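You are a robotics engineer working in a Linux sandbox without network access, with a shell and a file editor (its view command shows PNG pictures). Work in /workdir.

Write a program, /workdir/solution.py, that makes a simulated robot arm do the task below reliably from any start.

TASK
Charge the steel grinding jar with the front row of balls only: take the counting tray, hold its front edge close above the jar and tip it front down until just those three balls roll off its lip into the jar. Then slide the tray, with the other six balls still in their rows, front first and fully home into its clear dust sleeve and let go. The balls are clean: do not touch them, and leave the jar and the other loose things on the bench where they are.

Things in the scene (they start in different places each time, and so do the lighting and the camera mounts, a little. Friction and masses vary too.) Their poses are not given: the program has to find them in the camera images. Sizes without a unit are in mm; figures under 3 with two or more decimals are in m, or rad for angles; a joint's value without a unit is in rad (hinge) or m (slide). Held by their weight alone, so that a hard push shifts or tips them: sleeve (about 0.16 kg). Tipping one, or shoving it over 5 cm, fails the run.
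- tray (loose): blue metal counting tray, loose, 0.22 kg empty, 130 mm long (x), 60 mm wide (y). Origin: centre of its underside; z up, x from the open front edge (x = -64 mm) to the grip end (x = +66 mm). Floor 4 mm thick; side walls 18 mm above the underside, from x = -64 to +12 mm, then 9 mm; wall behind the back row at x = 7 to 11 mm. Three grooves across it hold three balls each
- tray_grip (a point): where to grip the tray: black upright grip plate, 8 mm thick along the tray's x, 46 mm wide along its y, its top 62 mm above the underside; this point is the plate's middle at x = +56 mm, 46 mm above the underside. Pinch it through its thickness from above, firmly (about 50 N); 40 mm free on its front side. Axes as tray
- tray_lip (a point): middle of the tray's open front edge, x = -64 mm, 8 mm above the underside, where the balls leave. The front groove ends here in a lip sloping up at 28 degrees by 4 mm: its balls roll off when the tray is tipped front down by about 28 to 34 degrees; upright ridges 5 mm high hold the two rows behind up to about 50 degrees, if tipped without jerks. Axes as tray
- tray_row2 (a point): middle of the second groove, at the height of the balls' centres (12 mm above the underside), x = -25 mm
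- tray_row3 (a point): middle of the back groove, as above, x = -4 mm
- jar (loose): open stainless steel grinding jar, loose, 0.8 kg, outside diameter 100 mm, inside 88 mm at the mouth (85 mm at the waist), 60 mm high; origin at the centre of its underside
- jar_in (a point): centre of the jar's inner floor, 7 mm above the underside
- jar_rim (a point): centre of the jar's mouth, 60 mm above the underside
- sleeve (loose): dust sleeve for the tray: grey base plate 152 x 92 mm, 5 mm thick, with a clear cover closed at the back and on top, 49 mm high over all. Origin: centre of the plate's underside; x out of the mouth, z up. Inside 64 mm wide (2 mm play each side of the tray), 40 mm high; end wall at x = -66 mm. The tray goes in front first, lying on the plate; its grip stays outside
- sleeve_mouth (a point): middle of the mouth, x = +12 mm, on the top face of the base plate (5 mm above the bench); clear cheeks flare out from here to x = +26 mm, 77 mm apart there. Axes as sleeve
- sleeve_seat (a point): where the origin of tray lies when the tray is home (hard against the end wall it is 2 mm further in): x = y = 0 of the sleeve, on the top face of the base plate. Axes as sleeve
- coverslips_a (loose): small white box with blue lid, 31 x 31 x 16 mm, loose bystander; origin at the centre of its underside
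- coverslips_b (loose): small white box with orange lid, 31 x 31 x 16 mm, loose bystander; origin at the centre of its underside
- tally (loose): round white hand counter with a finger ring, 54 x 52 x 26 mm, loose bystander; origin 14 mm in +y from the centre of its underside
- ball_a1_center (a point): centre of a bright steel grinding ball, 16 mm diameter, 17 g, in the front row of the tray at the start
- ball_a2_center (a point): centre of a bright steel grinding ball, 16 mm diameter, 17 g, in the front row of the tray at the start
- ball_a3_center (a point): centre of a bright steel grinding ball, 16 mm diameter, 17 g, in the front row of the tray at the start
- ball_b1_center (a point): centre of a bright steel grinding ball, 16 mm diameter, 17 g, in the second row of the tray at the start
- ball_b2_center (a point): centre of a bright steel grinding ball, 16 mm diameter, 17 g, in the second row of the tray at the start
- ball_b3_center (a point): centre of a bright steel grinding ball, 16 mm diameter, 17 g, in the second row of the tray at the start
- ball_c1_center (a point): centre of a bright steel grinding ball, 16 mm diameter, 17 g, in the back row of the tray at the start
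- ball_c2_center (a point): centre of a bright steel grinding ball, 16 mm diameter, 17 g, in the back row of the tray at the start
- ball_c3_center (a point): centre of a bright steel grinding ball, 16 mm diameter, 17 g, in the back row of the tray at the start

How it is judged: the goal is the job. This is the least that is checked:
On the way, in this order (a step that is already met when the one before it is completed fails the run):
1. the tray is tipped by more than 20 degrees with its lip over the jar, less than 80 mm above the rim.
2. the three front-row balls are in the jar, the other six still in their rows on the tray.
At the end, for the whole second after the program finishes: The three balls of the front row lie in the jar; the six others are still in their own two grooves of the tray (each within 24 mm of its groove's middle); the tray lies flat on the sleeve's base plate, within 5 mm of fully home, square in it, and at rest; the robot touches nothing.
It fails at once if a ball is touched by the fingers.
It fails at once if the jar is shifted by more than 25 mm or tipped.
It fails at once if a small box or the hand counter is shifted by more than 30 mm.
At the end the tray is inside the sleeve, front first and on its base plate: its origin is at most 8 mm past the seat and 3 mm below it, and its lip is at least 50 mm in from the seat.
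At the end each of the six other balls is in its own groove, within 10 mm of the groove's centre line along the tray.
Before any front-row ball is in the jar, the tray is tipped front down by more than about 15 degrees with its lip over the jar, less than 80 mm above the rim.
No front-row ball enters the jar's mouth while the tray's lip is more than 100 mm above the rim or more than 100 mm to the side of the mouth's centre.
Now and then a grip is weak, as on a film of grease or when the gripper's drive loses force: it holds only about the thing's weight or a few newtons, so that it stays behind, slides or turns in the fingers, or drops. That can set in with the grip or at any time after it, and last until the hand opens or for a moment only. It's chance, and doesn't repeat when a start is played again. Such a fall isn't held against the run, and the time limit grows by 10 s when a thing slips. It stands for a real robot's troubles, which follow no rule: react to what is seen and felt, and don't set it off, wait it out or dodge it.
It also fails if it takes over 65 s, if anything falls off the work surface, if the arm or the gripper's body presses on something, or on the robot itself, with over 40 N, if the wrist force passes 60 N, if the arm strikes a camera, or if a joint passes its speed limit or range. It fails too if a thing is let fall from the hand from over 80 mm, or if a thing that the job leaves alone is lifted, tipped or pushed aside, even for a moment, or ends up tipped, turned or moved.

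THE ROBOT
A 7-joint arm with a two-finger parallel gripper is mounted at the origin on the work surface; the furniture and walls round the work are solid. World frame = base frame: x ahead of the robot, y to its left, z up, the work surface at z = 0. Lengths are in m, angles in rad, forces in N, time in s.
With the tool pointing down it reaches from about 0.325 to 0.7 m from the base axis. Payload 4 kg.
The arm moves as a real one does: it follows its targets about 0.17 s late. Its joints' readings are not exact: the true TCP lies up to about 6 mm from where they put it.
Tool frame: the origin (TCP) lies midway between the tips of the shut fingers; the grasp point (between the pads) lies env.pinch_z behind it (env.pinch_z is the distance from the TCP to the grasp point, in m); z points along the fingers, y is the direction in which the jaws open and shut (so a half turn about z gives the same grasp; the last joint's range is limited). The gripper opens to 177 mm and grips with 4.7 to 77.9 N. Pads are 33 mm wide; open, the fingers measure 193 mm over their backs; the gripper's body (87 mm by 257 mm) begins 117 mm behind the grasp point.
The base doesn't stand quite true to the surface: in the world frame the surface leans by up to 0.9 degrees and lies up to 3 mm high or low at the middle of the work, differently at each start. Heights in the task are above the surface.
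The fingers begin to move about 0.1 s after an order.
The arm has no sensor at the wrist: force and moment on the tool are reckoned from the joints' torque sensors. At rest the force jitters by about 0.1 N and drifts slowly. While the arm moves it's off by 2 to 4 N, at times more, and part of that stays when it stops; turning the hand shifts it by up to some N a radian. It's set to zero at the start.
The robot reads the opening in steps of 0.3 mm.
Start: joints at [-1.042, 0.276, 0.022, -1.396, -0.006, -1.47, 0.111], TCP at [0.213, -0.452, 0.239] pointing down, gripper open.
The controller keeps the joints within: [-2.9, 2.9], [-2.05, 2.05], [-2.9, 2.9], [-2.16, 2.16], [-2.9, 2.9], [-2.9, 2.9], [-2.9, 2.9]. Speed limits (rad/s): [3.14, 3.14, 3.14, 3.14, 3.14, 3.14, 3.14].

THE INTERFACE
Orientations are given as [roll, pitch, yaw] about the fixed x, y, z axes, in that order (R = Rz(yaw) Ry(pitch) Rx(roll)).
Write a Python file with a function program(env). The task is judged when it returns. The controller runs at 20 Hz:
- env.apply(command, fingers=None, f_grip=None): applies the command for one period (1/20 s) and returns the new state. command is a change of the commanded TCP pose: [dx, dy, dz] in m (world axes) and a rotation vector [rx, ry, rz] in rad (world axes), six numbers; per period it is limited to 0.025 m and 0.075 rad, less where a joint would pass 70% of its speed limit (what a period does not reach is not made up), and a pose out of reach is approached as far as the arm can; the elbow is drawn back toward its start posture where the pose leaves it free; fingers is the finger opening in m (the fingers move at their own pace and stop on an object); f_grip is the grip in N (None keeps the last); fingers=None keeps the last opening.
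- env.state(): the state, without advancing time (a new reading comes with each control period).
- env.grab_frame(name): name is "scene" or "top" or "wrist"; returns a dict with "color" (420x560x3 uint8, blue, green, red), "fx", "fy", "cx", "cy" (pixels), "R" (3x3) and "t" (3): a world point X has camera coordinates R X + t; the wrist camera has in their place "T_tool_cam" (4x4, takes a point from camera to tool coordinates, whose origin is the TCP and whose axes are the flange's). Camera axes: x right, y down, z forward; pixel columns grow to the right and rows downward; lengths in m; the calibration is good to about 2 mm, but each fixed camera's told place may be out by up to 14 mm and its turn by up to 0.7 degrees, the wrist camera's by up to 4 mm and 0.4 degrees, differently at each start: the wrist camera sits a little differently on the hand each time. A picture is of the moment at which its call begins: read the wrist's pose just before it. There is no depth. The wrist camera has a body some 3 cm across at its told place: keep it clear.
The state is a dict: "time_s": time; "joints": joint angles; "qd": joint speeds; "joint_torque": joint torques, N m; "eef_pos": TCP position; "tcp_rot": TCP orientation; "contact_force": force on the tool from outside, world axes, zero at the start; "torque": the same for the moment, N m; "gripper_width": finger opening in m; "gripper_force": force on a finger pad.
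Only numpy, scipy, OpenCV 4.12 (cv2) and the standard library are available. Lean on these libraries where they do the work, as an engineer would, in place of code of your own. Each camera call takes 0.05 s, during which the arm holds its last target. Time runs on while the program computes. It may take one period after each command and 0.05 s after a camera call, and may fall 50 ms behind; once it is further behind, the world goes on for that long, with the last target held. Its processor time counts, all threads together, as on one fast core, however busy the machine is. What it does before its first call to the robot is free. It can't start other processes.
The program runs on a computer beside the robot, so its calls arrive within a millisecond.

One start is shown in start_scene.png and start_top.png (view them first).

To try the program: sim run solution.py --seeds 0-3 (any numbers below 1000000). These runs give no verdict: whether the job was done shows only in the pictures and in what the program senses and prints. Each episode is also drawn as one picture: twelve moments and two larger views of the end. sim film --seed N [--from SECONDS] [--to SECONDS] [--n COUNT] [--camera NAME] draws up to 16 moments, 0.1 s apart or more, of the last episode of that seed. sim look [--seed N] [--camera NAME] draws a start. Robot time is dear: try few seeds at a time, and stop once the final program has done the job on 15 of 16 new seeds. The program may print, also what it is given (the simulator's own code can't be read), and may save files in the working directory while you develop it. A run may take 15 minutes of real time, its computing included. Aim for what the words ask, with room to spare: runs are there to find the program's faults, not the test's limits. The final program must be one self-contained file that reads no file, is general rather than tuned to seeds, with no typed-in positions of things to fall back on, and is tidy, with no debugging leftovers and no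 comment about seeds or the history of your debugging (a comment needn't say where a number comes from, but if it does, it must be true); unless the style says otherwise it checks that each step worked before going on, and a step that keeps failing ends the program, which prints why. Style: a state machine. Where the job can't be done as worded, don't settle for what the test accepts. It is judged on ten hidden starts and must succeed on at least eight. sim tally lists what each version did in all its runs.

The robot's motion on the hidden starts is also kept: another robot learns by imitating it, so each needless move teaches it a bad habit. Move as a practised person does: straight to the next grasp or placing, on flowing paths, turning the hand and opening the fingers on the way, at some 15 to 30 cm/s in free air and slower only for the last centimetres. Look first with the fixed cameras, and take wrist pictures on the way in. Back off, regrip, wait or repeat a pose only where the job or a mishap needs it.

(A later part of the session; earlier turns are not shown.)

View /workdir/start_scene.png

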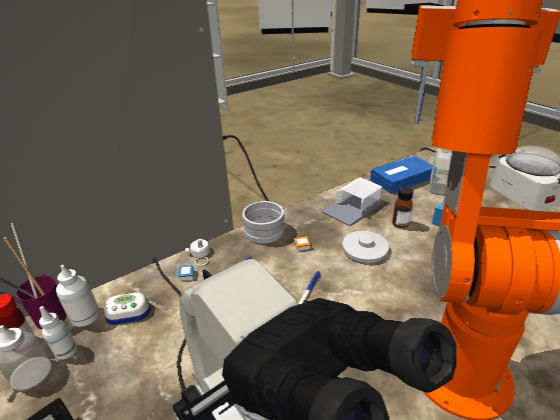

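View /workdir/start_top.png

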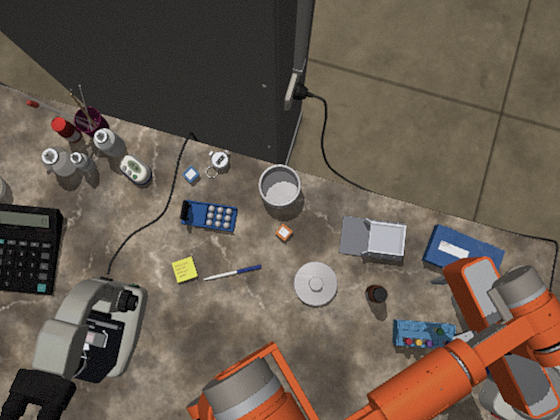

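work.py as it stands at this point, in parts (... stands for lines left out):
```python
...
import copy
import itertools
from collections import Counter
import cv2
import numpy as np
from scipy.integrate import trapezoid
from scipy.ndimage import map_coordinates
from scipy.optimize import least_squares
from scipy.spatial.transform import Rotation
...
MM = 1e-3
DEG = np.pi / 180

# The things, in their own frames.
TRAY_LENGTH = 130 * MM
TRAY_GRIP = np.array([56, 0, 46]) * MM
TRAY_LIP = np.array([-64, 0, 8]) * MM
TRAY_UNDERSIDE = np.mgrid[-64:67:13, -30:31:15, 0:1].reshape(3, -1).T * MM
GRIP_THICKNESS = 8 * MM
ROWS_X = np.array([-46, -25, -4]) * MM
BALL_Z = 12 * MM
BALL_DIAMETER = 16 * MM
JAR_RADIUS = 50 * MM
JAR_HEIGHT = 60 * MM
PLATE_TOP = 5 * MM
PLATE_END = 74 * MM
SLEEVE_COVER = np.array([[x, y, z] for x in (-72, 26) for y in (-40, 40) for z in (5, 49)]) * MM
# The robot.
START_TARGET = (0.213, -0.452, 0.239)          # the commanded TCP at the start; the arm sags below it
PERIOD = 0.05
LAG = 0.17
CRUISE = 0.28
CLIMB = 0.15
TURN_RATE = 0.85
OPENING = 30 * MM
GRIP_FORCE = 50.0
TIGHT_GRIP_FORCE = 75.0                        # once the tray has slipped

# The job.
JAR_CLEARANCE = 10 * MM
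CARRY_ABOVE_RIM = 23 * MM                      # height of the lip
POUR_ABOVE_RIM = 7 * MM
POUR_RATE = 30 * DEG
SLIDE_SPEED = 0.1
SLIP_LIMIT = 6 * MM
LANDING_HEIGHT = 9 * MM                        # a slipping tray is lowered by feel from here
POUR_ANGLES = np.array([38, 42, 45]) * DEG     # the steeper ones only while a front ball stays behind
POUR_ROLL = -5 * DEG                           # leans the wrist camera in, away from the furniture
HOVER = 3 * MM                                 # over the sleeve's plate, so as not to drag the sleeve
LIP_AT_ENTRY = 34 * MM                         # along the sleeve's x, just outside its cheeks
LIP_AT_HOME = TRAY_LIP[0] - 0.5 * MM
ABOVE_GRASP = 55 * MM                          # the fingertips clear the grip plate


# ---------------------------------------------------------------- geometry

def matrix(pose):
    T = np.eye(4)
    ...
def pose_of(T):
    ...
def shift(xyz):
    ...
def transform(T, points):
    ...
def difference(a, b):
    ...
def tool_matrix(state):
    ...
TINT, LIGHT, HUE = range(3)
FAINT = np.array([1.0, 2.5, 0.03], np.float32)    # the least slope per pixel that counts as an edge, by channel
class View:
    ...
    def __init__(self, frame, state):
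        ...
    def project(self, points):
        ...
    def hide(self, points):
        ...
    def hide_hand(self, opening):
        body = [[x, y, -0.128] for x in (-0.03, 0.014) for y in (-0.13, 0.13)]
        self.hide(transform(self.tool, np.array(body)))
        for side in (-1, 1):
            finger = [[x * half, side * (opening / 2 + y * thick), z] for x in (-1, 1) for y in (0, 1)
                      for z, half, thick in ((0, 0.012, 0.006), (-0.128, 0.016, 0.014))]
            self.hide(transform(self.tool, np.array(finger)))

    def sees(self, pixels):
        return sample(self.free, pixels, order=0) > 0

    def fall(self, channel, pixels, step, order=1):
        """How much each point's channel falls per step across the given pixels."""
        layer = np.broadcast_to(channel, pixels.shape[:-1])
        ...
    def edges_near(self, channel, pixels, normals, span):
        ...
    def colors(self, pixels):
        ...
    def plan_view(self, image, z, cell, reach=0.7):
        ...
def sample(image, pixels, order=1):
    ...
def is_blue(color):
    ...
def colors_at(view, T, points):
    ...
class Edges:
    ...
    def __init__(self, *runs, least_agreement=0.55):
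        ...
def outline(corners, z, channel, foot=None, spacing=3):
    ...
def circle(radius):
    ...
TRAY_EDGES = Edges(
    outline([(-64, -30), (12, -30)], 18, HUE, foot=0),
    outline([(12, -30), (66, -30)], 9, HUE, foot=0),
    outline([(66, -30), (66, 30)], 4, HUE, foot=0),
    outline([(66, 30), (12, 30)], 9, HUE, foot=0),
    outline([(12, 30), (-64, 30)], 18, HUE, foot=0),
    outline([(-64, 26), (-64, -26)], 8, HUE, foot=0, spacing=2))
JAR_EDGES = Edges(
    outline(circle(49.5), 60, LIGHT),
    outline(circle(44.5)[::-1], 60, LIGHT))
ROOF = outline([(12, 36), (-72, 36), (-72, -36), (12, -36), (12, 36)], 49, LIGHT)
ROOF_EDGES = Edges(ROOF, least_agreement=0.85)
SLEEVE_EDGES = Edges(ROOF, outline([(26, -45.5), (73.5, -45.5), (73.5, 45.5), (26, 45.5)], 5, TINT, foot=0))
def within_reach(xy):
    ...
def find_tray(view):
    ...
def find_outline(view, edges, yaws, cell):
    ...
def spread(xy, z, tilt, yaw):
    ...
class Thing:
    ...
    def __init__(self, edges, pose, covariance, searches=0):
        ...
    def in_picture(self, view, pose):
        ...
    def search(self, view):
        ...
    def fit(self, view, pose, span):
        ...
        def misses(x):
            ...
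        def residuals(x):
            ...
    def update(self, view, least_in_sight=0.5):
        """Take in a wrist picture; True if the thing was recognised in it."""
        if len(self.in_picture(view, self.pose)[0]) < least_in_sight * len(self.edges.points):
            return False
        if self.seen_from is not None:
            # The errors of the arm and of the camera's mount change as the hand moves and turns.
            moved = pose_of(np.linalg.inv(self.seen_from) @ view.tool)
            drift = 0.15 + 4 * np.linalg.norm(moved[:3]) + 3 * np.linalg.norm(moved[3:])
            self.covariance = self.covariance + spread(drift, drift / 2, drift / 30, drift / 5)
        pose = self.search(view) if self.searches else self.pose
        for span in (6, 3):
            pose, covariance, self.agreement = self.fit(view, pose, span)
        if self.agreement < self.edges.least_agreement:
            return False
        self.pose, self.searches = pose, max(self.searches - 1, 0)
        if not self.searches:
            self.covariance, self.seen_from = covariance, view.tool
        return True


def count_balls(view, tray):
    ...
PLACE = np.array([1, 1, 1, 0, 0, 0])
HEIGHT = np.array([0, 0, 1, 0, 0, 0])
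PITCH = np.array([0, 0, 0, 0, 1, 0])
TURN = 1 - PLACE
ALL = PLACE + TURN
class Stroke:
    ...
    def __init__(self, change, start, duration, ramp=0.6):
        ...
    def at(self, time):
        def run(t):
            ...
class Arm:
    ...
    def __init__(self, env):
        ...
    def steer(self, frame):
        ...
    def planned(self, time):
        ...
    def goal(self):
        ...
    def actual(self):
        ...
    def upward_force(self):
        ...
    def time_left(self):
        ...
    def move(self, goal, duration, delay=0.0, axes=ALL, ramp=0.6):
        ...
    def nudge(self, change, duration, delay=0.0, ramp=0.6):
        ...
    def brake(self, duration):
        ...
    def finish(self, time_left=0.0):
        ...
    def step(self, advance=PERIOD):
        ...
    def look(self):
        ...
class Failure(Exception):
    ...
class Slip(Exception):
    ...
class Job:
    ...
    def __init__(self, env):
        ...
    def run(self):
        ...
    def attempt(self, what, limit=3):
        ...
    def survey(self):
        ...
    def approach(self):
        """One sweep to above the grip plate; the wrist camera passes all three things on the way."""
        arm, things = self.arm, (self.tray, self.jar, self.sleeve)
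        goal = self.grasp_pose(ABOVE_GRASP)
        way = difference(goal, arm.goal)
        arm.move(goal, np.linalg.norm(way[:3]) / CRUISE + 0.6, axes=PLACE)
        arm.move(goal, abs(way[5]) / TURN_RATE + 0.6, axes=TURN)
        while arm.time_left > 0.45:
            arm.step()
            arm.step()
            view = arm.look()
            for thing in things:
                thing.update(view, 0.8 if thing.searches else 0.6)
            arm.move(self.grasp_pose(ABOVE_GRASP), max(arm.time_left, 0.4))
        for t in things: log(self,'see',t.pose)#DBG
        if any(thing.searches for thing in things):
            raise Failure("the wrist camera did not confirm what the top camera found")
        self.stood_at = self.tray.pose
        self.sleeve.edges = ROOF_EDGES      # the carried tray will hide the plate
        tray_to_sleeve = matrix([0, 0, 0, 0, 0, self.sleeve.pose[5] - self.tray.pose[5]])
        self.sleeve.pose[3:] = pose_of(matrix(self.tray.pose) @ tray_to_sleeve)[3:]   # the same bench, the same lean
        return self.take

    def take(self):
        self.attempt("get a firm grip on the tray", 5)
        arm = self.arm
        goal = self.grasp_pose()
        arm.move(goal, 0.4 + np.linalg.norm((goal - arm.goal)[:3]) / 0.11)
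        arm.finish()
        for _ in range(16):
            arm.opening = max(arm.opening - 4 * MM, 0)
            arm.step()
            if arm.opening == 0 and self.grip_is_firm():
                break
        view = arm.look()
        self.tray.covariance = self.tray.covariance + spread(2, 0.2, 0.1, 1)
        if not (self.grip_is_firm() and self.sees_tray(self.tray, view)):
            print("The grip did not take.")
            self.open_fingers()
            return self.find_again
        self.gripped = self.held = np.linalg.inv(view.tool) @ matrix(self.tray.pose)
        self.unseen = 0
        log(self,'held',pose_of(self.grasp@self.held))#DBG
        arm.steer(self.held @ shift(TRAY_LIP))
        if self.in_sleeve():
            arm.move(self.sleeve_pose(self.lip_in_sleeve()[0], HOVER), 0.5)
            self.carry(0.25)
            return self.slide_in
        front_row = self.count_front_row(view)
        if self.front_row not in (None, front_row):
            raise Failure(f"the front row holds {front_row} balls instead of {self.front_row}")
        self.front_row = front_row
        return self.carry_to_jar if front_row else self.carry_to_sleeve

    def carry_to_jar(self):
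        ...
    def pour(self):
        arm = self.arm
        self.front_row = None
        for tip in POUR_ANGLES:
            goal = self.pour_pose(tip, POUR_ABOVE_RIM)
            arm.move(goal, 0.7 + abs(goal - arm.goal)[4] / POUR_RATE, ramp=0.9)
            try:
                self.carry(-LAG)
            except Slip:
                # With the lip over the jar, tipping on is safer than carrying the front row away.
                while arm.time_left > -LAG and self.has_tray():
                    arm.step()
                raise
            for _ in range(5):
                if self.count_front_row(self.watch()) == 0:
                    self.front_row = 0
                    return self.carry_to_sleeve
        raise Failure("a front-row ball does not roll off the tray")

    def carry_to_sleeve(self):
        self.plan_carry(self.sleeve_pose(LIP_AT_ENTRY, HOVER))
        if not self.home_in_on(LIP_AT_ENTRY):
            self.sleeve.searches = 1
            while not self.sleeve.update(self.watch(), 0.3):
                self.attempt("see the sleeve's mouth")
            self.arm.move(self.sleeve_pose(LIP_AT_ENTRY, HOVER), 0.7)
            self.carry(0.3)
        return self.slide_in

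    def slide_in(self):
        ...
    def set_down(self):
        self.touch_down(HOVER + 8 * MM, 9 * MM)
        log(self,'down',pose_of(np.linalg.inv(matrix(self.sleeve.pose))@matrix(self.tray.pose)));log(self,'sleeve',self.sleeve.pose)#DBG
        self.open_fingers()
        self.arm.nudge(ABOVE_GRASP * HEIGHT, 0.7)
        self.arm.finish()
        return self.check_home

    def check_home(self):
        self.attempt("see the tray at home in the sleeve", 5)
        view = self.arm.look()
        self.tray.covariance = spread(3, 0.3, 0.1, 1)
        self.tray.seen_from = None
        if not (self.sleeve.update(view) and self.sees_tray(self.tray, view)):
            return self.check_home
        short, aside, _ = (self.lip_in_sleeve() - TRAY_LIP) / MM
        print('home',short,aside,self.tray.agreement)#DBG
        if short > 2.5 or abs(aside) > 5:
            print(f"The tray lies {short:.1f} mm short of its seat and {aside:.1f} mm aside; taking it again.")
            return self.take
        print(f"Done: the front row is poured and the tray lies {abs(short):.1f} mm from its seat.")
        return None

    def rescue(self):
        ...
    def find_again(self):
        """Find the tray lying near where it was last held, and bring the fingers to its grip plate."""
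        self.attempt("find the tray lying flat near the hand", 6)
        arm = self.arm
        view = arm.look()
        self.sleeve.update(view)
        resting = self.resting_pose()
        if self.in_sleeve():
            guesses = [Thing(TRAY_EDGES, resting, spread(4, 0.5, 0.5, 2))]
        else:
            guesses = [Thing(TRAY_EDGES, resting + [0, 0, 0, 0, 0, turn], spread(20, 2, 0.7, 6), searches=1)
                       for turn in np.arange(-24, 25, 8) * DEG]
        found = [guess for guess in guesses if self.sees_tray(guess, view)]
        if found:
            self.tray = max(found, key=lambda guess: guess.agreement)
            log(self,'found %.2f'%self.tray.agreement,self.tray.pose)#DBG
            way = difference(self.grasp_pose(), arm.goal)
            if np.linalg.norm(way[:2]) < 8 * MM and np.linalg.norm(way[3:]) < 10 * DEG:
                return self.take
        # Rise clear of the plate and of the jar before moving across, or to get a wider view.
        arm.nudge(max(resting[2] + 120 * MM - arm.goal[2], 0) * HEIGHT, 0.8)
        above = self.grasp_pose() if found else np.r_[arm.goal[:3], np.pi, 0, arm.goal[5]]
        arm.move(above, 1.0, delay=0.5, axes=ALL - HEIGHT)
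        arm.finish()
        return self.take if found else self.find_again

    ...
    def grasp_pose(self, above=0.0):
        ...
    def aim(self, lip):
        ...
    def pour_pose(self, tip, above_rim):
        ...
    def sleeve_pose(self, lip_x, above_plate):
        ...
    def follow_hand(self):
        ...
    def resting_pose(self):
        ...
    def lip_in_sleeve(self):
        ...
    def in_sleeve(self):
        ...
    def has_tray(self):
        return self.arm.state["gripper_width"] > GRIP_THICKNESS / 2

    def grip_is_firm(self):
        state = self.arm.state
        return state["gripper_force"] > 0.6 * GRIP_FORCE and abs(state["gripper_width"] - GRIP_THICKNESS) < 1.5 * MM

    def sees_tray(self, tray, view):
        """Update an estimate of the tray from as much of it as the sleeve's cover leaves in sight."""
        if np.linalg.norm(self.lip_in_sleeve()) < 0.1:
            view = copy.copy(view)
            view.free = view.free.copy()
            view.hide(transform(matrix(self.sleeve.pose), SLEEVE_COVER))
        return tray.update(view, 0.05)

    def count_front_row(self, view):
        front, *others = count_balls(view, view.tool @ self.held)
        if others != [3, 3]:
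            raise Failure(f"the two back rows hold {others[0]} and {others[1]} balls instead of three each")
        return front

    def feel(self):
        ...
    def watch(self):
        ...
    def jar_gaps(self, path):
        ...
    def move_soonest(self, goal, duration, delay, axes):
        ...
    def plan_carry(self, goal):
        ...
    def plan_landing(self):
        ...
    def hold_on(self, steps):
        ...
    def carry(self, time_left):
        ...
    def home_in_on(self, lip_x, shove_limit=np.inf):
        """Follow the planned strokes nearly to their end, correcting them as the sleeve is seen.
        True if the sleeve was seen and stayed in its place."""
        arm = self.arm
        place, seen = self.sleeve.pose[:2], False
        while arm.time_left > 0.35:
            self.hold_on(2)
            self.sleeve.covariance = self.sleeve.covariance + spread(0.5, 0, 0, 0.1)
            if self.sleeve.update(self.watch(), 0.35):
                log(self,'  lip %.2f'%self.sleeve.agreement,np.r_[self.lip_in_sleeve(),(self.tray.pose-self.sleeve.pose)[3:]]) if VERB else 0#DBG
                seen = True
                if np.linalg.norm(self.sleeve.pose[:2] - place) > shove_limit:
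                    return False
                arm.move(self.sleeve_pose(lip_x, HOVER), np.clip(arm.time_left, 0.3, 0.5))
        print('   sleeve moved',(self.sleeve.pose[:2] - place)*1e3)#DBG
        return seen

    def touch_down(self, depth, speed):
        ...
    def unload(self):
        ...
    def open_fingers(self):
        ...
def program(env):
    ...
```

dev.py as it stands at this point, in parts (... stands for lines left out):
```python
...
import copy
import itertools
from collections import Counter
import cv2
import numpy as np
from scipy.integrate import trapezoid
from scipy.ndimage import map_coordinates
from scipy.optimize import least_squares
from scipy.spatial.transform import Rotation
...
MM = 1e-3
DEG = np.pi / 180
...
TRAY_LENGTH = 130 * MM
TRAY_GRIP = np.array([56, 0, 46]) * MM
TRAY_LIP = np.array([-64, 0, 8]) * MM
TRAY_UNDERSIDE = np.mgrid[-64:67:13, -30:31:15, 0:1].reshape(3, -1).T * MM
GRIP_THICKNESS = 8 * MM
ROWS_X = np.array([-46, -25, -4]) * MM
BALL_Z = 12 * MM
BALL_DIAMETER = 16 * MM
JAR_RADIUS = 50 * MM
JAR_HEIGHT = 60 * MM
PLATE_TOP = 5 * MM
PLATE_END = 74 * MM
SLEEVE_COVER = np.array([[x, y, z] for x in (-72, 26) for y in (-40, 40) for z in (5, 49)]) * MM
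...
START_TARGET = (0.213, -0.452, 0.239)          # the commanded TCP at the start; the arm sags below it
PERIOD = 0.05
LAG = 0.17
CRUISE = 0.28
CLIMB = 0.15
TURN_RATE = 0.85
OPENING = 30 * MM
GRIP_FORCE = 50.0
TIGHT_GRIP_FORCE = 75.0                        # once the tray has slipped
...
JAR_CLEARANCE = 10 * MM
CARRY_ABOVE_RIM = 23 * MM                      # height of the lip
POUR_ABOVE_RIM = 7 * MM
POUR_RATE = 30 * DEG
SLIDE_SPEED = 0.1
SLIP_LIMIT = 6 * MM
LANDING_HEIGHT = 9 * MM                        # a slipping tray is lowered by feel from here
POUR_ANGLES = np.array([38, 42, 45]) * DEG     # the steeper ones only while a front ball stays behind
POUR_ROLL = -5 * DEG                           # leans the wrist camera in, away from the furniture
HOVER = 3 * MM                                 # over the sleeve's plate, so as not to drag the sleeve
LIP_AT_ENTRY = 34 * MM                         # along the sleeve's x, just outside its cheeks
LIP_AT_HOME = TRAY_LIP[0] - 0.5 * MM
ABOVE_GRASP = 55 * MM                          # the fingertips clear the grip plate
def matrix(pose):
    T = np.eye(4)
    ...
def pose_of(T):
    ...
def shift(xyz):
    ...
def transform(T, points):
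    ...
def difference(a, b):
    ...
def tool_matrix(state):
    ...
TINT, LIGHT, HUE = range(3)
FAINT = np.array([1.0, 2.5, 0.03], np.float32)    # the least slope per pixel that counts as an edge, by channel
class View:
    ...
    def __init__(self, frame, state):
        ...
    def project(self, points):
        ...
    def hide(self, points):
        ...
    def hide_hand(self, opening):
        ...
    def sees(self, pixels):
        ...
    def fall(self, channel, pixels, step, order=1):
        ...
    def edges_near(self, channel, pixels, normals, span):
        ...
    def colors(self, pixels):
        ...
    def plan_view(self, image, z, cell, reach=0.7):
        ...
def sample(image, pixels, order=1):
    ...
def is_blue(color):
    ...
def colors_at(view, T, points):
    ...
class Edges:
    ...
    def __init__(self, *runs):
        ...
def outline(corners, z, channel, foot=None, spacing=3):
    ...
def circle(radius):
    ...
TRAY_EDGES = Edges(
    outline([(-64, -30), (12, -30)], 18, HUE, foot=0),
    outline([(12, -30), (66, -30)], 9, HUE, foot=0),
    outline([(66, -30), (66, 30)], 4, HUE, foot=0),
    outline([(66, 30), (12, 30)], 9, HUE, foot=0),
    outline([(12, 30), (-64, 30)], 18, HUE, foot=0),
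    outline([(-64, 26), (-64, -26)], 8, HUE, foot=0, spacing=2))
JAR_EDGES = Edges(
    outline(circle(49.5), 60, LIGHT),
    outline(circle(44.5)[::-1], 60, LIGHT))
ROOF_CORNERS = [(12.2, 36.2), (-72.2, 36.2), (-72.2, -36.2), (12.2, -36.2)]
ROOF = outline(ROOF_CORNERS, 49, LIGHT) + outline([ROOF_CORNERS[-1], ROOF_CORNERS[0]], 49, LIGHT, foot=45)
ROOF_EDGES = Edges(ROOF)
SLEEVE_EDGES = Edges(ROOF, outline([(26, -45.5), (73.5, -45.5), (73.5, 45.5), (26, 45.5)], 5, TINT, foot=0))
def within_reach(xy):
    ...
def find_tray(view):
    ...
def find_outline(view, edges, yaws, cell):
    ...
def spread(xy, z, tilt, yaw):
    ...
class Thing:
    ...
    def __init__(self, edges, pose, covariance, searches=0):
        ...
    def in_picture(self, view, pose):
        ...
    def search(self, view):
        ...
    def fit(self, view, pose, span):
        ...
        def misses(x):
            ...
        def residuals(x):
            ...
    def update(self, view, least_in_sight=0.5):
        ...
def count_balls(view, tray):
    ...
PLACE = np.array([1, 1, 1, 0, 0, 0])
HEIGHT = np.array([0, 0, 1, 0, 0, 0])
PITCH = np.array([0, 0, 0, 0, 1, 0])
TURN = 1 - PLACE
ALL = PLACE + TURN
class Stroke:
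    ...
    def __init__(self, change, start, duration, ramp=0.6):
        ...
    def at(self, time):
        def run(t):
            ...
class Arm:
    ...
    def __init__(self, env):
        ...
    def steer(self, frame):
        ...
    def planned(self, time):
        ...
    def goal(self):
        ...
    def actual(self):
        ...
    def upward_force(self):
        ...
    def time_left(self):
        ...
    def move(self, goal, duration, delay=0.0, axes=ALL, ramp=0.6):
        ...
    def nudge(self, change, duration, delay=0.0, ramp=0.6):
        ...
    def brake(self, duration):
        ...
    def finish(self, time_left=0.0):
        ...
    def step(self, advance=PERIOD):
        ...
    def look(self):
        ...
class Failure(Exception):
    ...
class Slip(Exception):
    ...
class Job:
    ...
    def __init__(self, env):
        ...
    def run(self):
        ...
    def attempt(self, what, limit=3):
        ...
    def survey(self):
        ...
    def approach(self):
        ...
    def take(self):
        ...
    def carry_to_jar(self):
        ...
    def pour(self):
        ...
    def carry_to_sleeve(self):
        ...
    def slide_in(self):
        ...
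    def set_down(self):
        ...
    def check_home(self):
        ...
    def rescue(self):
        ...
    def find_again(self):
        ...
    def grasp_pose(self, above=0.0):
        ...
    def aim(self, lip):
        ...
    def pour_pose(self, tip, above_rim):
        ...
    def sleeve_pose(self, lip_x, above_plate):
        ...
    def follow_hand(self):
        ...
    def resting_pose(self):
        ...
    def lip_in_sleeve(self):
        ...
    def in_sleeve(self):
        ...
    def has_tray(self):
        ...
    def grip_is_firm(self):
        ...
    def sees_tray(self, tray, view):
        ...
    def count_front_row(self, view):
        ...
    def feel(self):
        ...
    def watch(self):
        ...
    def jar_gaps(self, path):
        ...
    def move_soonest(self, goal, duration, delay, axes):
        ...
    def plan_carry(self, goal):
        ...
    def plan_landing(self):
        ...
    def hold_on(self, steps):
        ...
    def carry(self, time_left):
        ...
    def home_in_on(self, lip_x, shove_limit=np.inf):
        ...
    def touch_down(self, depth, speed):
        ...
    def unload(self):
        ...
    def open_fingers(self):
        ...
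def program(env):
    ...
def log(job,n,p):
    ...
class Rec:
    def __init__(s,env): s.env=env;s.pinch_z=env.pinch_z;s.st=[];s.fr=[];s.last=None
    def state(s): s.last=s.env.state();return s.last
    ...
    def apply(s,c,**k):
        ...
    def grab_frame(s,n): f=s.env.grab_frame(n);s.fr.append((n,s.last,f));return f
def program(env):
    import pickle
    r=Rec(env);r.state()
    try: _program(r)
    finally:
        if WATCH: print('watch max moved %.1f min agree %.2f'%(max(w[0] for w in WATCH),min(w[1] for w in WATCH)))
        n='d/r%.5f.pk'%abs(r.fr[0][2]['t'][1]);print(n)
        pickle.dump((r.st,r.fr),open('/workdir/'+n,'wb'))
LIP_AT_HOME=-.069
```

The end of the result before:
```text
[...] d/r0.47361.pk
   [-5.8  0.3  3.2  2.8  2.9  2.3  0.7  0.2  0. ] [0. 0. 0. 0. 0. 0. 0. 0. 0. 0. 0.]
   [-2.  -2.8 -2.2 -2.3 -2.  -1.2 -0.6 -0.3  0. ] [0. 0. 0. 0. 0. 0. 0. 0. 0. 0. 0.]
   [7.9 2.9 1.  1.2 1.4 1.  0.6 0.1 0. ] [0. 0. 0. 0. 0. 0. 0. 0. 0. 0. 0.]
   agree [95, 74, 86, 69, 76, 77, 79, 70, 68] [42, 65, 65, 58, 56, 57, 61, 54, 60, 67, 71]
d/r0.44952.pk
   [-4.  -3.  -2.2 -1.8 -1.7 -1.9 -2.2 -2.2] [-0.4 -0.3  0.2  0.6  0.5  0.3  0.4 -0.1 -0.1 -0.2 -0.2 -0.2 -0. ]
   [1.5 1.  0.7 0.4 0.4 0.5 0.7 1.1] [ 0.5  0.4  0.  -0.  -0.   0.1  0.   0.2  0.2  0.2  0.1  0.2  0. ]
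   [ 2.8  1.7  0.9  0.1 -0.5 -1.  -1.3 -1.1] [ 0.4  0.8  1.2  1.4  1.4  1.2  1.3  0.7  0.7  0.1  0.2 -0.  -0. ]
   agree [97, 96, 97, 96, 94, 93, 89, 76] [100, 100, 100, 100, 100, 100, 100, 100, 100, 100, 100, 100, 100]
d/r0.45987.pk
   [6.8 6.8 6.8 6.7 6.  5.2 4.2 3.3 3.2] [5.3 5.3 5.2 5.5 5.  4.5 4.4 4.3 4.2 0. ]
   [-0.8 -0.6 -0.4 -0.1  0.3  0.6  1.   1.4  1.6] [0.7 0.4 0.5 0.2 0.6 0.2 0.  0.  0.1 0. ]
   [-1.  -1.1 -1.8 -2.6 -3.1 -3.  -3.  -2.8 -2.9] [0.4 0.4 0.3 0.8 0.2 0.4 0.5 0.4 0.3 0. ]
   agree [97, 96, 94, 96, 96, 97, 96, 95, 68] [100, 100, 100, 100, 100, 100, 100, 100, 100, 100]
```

```bash
cd /workdir; cat > t6.py <<'E'
import pickle
from work import *
np.set_printoptions(precision=1,suppress=True,linewidth=220);U=np.r_[[1e3]*3,[1/DEG]*3]
st,fr=pickle.load(open('d/r0.47361.pk','rb'));ims=[]
v=View(fr[0][2],fr[0][1]);s=Thing(SLEEVE_EDGES,find_outline(v,SLEEVE_EDGES,np.arange(-180,180,8)*DEG,.004),spread(20,5,.05,5),2);print(s.pose*U)
for n,q,f in fr[1:13]:
    v=View(f,q)
    if s.update(v,.8 if s.searches else .6):
        print(s.pose*U,s.agreement);px=s.in_picture(v,s.pose)[1];o=np.clip(px.mean(0).astype(int)-[100,80],0,[360,260]);im=cv2.resize(v.color[o[1]:o[1]+160,o[0]:o[0]+200],None,fx=3,fy=3,interpolation=cv2.INTER_CUBIC)
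        for p in px: cv2.circle(im,tuple(((p-o+.5)*3).astype(int)),1,(0,0,255),-1)
        ims.append(im)
cv2.imwrite('m.png',np.vstack([np.hstack(ims[:3]),np.hstack(ims[3:9:2])]))
E
python3 t6.py
```

View /workdir/m.png

```text
[ 376. -336.    0.    0.    0.   76.]
[ 373.9 -343.7    1.     0.    -0.    73.3] 0.951048951048951
[ 376.5 -338.1   -4.1   -0.    -0.    73.4] 0.7484276729559748
[ 376.7 -335.2   -5.9   -0.    -0.    73.6] 0.8679245283018868
[ 376.7 -335.5   -5.7   -0.    -0.    73.8] 0.6981132075471698
[ 376.5 -335.4   -5.6    0.    -0.    73.9] 0.7610062893081762
[ 375.5 -335.7   -5.9    0.    -0.    73.8] 0.779874213836478
[ 374.5 -337.1   -6.4   -0.    -0.    73.5] 0.7987421383647799
[ 374.  -337.5   -6.8   -0.    -0.    73.3] 0.7088607594936709
[ 373.7 -337.6   -6.9   -0.    -0.    73.4] 0.6836734693877551
```

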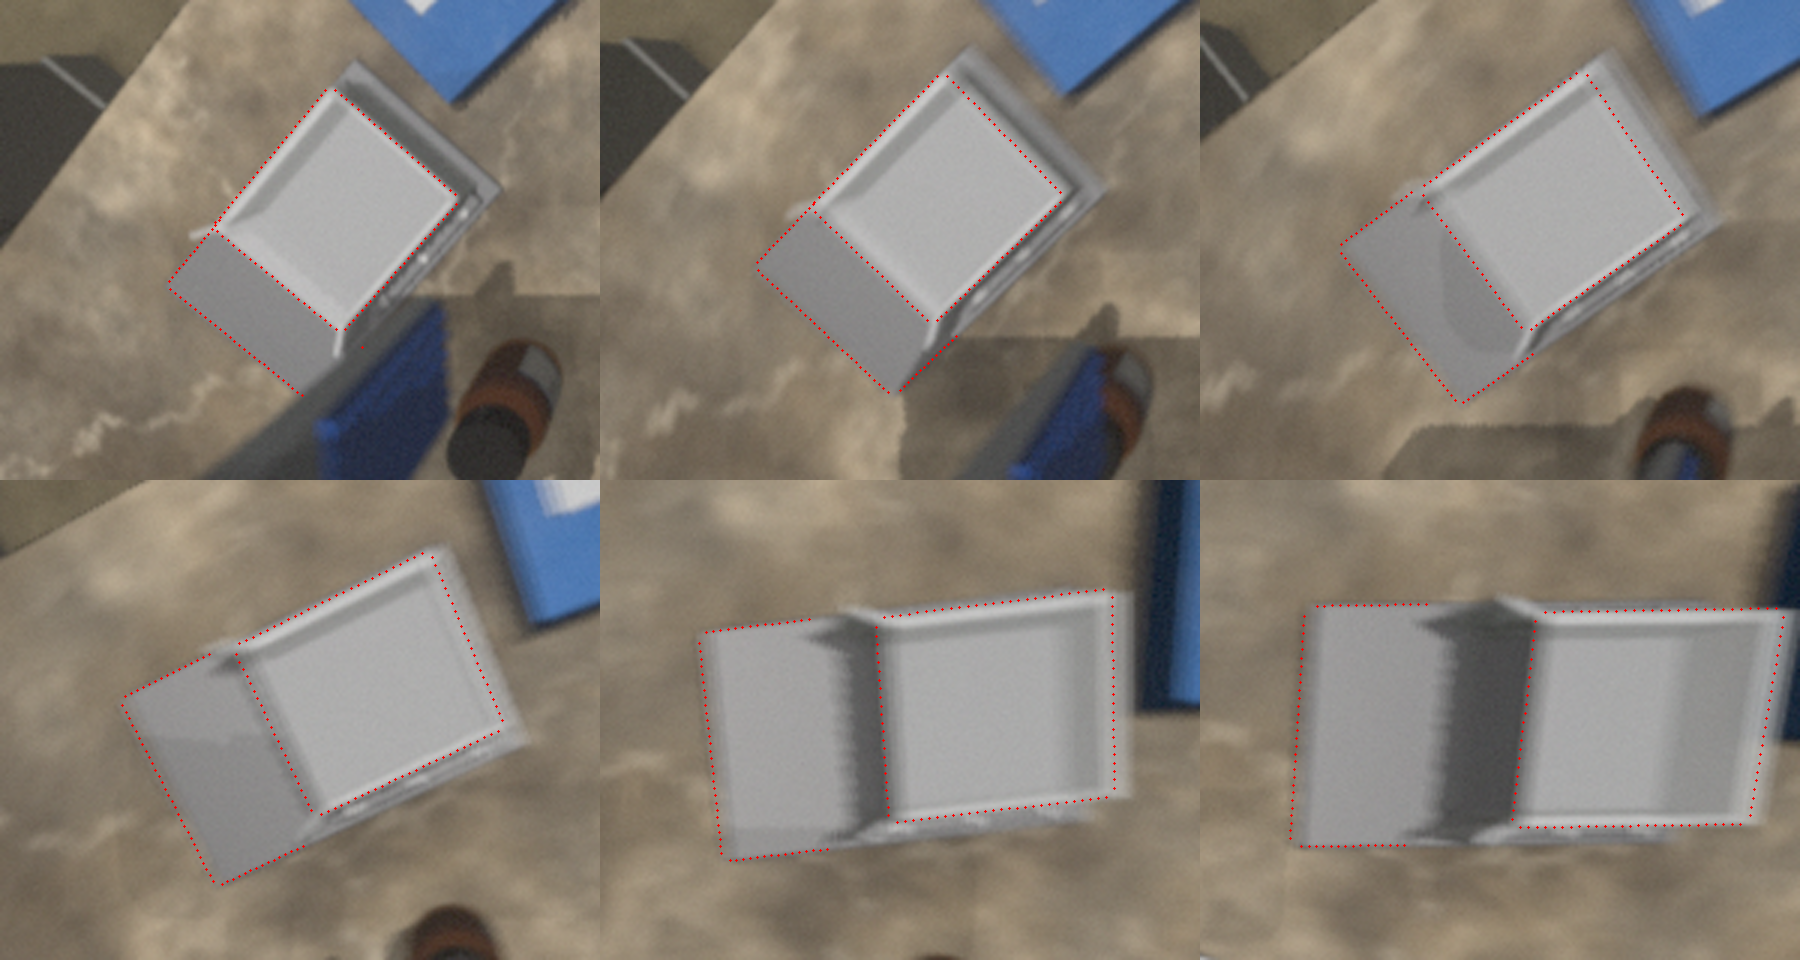

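```bash
cd /workdir; python3 - <<'E'
s=open('work.py').read()
def rep(a,b):
    global s
    assert a in s,a
    s=s.replace(a,b)
rep("""            # The errors of the arm and of the camera's mount change as the hand moves and turns.
            moved = pose_of(np.linalg.inv(self.seen_from) @ view.tool)
            drift = 0.15 + 4 * np.linalg.norm(moved[:3]) + 3 * np.linalg.norm(moved[3:])
            self.covariance = self.covariance + spread(drift, drift / 2, drift / 30, drift / 5)
""","""            # Motion blur and the errors of arm and camera mount change as the hand moves and turns.
            moved = pose_of(np.linalg.inv(self.seen_from) @ view.tool)
            drift = min(0.3 + 50 * np.linalg.norm(moved[:3]) + 3 * np.linalg.norm(moved[3:]), 4)
            self.covariance = self.covariance + spread(drift, drift / 4, drift / 100, drift / 15)
""")
rep("OPENING = 30 * MM","OPENING = 36 * MM");rep("arm.opening - 4 * MM","arm.opening - 5 * MM")
rep("while arm.time_left > 0.45:\n            arm.step()","while arm.time_left > 0.25:\n            arm.step()")
rep("""/ 0.11)
        arm.finish()
""","""/ 0.11)
        arm.step()
        arm.step()
        if self.sees_tray(self.tray, arm.look()):
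            log(self,'pre',self.tray.pose)#DBG
            arm.move(self.grasp_pose(), 0.3)
        arm.finish()
""")
rep("""    def sees(self, pixels):""",'''    def without(self, T, points):
        """This view, less what is covered by the hull of the points in frame T."""
        view = copy.copy(self)
        view.free = self.free.copy()
        view.hide(transform(T, points))
        return view

    def sees(self, pixels):''')
rep("""            view = copy.copy(view)
            view.free = view.free.copy()
            view.hide(transform(matrix(self.sleeve.pose), SLEEVE_COVER))
""","""            view = view.without(matrix(self.sleeve.pose), SLEEVE_COVER)
""")
rep("GRIP_THICKNESS = 8","TRAY_BOX = np.array([[x, y, z] for x in (-64, 66) for y in (-30, 30) for z in (0, 20)]) * MM\nGRIP_THICKNESS = 8")
rep("""                self.carry(-LAG)
""","""                while arm.time_left > 1.2:
                    self.hold_on(2)
                    view = self.watch()
                    if self.jar.update(view.without(view.tool @ self.held, TRAY_BOX)):
                        log(self,'jar %.2f'%self.jar.agreement,self.jar.pose)#DBG
                        arm.move(self.pour_pose(tip, POUR_ABOVE_RIM), 0.5)
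                self.carry(-LAG)
""")
rep("""        if not self.home_in_on(LIP_AT_ENTRY):
            self.sleeve.searches = 1
""","""        if not self.home_in_on(LIP_AT_ENTRY):
            self.carry(-LAG)
            self.sleeve.searches = 1
""")
rep("""            self.sleeve.covariance = self.sleeve.covariance + spread(0.5, 0, 0, 0.1)
            if self.sleeve.update(self.watch(), 0.35):""","""            if self.sees_sleeve(self.watch()):""")
rep("""            self.sleeve.searches = 1
            while not self.sleeve.update(self.watch(), 0.3):""","""            while not self.sees_sleeve(self.watch()):""")
rep("    def count_front_row(",'''    def sees_sleeve(self, view):
        """Update the sleeve's estimate, searching more widely if it is not where it was expected."""
        for self.sleeve.searches in (0, 1):
            if self.sleeve.update(view, 0.35):
                return True
        return False

    def count_front_row(''')
rep("""        for self.sleeve.searches in (0, 1):
""","""        for searches in (0, 1):
            self.sleeve.searches = searches
""")
rep("if not (self.sleeve.update(view) and","if not (self.sees_sleeve(view) and");rep("        self.sleeve.update(view)\n","        self.sees_sleeve(view)\n")
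rep("""        return self.arm.state["gripper_width"] > GRIP_THICKNESS / 2
""","""        state = self.arm.state
        return state["gripper_width"] > GRIP_THICKNESS / 2 and state["gripper_force"] > 0.2
""")
rep("""15 * MM)
        self.open_fingers()
""","""15 * MM)
        if not self.has_tray():
            arm.move(arm.actual + 10 * MM * HEIGHT, 0.15, axes=HEIGHT)    # do not come down on the fallen tray
        self.open_fingers()
""")
rep("TRAY_LIP[0] - 0.5 * MM","TRAY_LIP[0] - 0.7 * MM")
open('work.py','w').write(s)
E
cat work.py hook.py > dev.py; echo VERB=1 >> dev.py; sim run dev.py --seeds 15,20,24
cat work.py hook.py > dev.py; echo "LIP_AT_HOME=-.069" >> dev.py; sim run dev.py --seeds 1 | tail -12
```

```text
seed 15: stopped at 65.00 s: out of time (65.0 s, 0.38 s of it while the program computed)
  peaks (forces smoothed over 0.04 s; joint_speed as a share of its limit): {'wrist_N': 1.75, 'joint_speed': 0.28}
  printed:
    Traceback (most recent call last):
      File "/workdir/dev.py", line 966, in program
        try: _program(r)
             ~~~~~~~~^^^
      File "/workdir/dev.py", line 941, in program
        Job(env).run()
        ~~~~~~~~~~~~^^
      File "/workdir/dev.py", line 520, in run
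        state = state()
      File "/workdir/dev.py", line 558, in approach
        view = arm.look()
      File "/workdir/dev.py", line 484, in look
        return View(self.env.grab_frame("wrist"), state)
                    ~~~~~~~~~~~~~~~~~~~^^^^^^^^^
      File "/workdir/dev.py", line 962, in grab_frame
        def grab_frame(s,n): f=s.env.grab_frame(n);s.fr.append((n,s.last,f));return f
                               ~~~~~~~~~~~~~~~~^^^
    Over: ended
    
    During handling of the above exception, another exception occurred:
    
    Traceback (most recent call last):
      File "/workdir/dev.py", line 970, in program
        pickle.dump((r.st,r.fr),open('/workdir/'+n,'wb'))
        ~~~~~~~~~~~^^^^^^^^^^^^^^^^^^^^^^^^^^^^^^^^^^^^^^
    OSError: [Errno 27] File too large
    survey 0.0
    approach 0.4333
    d/r0.47361.pk
seed 20: stopped at 65.00 s: out of time (65.0 s, 0.38 s of it while the program computed)
  peaks (forces smoothed over 0.04 s; joint_speed as a share of its limit): {'wrist_N': 1.49, 'joint_speed': 0.29}
  printed:
    Traceback (most recent call last):
      File "/workdir/dev.py", line 966, in program
        try: _program(r)
             ~~~~~~~~^^^
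      File "/workdir/dev.py", line 941, in program
        Job(env).run()
        ~~~~~~~~~~~~^^
      File "/workdir/dev.py", line 520, in run
        state = state()
      File "/workdir/dev.py", line 558, in approach
        view = arm.look()
      File "/workdir/dev.py", line 484, in look
        return View(self.env.grab_frame("wrist"), state)
                    ~~~~~~~~~~~~~~~~~~~^^^^^^^^^
      File "/workdir/dev.py", line 962, in grab_frame
        def grab_frame(s,n): f=s.env.grab_frame(n);s.fr.append((n,s.last,f));return f
                               ~~~~~~~~~~~~~~~~^^^
    Over: ended
    
    During handling of the above exception, another exception occurred:
    
    Traceback (most recent call last):
      File "/workdir/dev.py", line 970, in program
        pickle.dump((r.st,r.fr),open('/workdir/'+n,'wb'))
        ~~~~~~~~~~~^^^^^^^^^^^^^^^^^^^^^^^^^^^^^^^^^^^^^^
    OSError: [Errno 27] File too large
    survey 0.0
    approach 0.4333
    d/r0.47123.pk
seed 24: stopped at 65.00 s: out of time (65.0 s, 0.39 s of it while the program computed)
  peaks (forces smoothed over 0.04 s; joint_speed as a share of its limit): {'wrist_N': 1.7, 'joint_speed': 0.26}
  printed:
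    Traceback (most recent call last):
      File "/workdir/dev.py", line 966, in program
        try: _program(r)
             ~~~~~~~~^^^
      File "/workdir/dev.py", line 941, in program
        Job(env).run()
        ~~~~~~~~~~~~^^
      File "/workdir/dev.py", line 520, in run
        state = state()
      File "/workdir/dev.py", line 558, in approach
        view = arm.look()
      File "/workdir/dev.py", line 484, in look
        return View(self.env.grab_frame("wrist"), state)
                    ~~~~~~~~~~~~~~~~~~~^^^^^^^^^
      File "/workdir/dev.py", line 962, in grab_frame
        def grab_frame(s,n): f=s.env.grab_frame(n);s.fr.append((n,s.last,f));return f
                               ~~~~~~~~~~~~~~~~^^^
    Over: ended
    
    During handling of the above exception, another exception occurred:
    
    Traceback (most recent call last):
      File "/workdir/dev.py", line 970, in program
        pickle.dump((r.st,r.fr),open('/workdir/'+n,'wb'))
        ~~~~~~~~~~~^^^^^^^^^^^^^^^^^^^^^^^^^^^^^^^^^^^^^^
    OSError: [Errno 27] File too large
    survey 0.0
    approach 0.4417
    d/r0.45108.pk
seed 15 drawn, picture: /workdir/pics/film_29_15.png
seed 20 drawn, picture: /workdir/pics/film_29_20.png
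seed 24 drawn, picture: /workdir/pics/film_29_24.png
3 run
    During handling of the above exception, another exception occurred:
    
    Traceback (most recent call last):
      File "/workdir/dev.py", line 970, in program
        pickle.dump((r.st,r.fr),open('/workdir/'+n,'wb'))
        ~~~~~~~~~~~^^^^^^^^^^^^^^^^^^^^^^^^^^^^^^^^^^^^^^
    OSError: [Errno 27] File too large
    survey 0.0
    approach 0.45
    d/r0.44950.pk
seed 1 drawn, picture: /workdir/pics/film_30_1.png
1 run
```

```bash
cd /workdir; rm d/r0.47361.pk d/r0.47123.pk d/r0.45108.pk d/r0.44950.pk; python3 - <<'E'
s=open('work.py').read()
s=s.replace("        while arm.time_left > 0.25:\n            arm.step()","        arrival = arm.clock + arm.time_left\n        while arm.clock < arrival - 0.3:\n            arm.step()")
open('work.py','w').write(s)
E
cat work.py hook.py > dev.py; echo VERB=1 >> dev.py; sim run dev.py --seeds 15
```

```text
seed 15: ran (14.91 s, 0.36 s of it while the program computed)
  peaks (forces smoothed over 0.04 s; joint_speed as a share of its limit): {'wrist_N': 8.28, 'joint_speed': 0.31}
  printed:
    survey 0.0
    approach 0.4083
      3.16 see [442.8  98.6  -5.2   0.2  -0.1  71.1] F [-2.   0.1  0.2] g 0.0 36.0
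      3.16 see [494.2 -92.3  -0.7   0.1   0.1   0. ] F [-2.   0.1  0.2] g 0.0 36.0
      3.16 see [ 373.2 -338.8   -8.5   -0.     0.    73.2] F [-2.   0.1  0.2] g 0.0 36.0
    take 3.2083
      3.36 pre [441.8  95.1  -4.3   0.2  -0.   71.2] F [-3.1  0.4  0.2] g 0.0 36.0
      4.66 held [ 1.2 -1.2  2.8 -0.  -0.  -0.1] F [-5.4 -0.4 -1. ] g 49.9 7.9
    [[42, 47, 49, 44], [41, 46, 49, 48], [37, 45, 49, 49]]
    carry_to_jar 4.7083
      5.16 watch 0 1.00 [ 2.  -1.   3.2 -0.2  0.5  0.4] F [-3.3 -0.1 -4.2] g 49.9 7.9
    pour 5.8583
      6.01 jar 0.64 [493.4 -94.6  -1.9   0.3   0.2  -0. ] F [-3.5  0.1 -3.6] g 49.9 7.9
      6.21 jar 0.92 [493.4 -94.4  -1.7   0.2   0.2  -0. ] F [-3.8  1.1 -2.2] g 49.9 7.9
      6.41 jar 0.94 [493.1 -93.5  -1.5   0.2   0.2  -0. ] F [-3.   1.2 -3.4] g 49.9 7.9
      6.61 jar 0.97 [493.1 -93.5  -1.4   0.2   0.1  -0. ] F [-3.   1.4 -3.1] g 49.9 7.9
    [[0, 0, 0, 0], [43, 46, 47, 46], [41, 46, 47, 46]]
    carry_to_sleeve 8.1083
      9.66   lip 1.00 [111.2 -13.5  86.7  -1.6  -0.6   1.4] F [-3.6  1.4 -3.6] g 50.0 7.9
      9.86   lip 1.00 [66.7 -5.  73.9 -0.8 -0.1  0.2] F [-4.6  0.8 -1.2] g 50.0 7.9
      10.06   lip 1.00 [42.  -0.2 48.9 -0.3  0.  -0.3] F [-3.7  0.8 -0.2] g 50.0 7.9
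       sleeve moved [-1.3 -5. ]
    slide_in 10.1083
      10.26   lip 1.00 [33.   2.1 26.   0.   0.  -0.4] F [-2.7  2.  -0.4] g 50.0 7.9
      10.46   lip 1.00 [32.3  0.8 16.3  0.   0.  -0.2] F [-3.3  1.  -2.3] g 50.0 7.9
      10.66   lip 1.00 [25.6 -0.1 13.7 -0.1  0.   0.1] F [-2.8  1.8 -3. ] g 50.0 7.9
      10.86 watch 0 1.00 [ 2.5 -0.7  2.3  0.  -0.1  0. ] F [-3.3  1.8 -3.5] g 50.0 7.9
      10.86   lip 1.00 [ 9.9  1.5 13.8  0.1 -0.  -0.1] F [-3.3  1.8 -3.5] g 50.0 7.9
      11.06 watch 0 1.00 [ 2.5 -0.7  2.4  0.   0.  -0. ] F [-4.8  1.5 -2.5] g 50.0 7.9
      11.06   lip 1.00 [-10.2   0.6  14.6  -0.    0.1  -0.2] F [-4.8  1.5 -2.5] g 50.0 7.9
      11.26   lip 0.99 [-30.8   0.7  15.   -0.    0.1  -0.2] F [-3.8 -0.7 -1.4] g 50.0 7.9
      11.46   lip 0.99 [-49.3   0.7  15.3  -0.    0.1  -0.2] F [-2.6 -1.9 -2.5] g 50.0 7.9
       sleeve moved [0.7 0.2]
    set_down 11.5083
      12.46 down [-0.6 -0.6  1.9 -0.1 -0.  -0.5] F [-3.3  0.6  6.2] g 50.0 7.9
      12.46 sleeve [ 372.6 -343.6   -3.5    0.2   -0.2   73.2] F [-3.3  0.6  6.2] g 50.0 7.9
    check_home 13.5083
    home 0.8742971927930554 -0.5865659962575359 0.8787878787878788
    Done: the front row is poured and the tray lies 0.9 mm from its seat.
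    watch max moved 4.7 min agree 0.74
    d/r0.47361.pk
seed 15 drawn, picture: /workdir/pics/film_31_15.png
1 run
```

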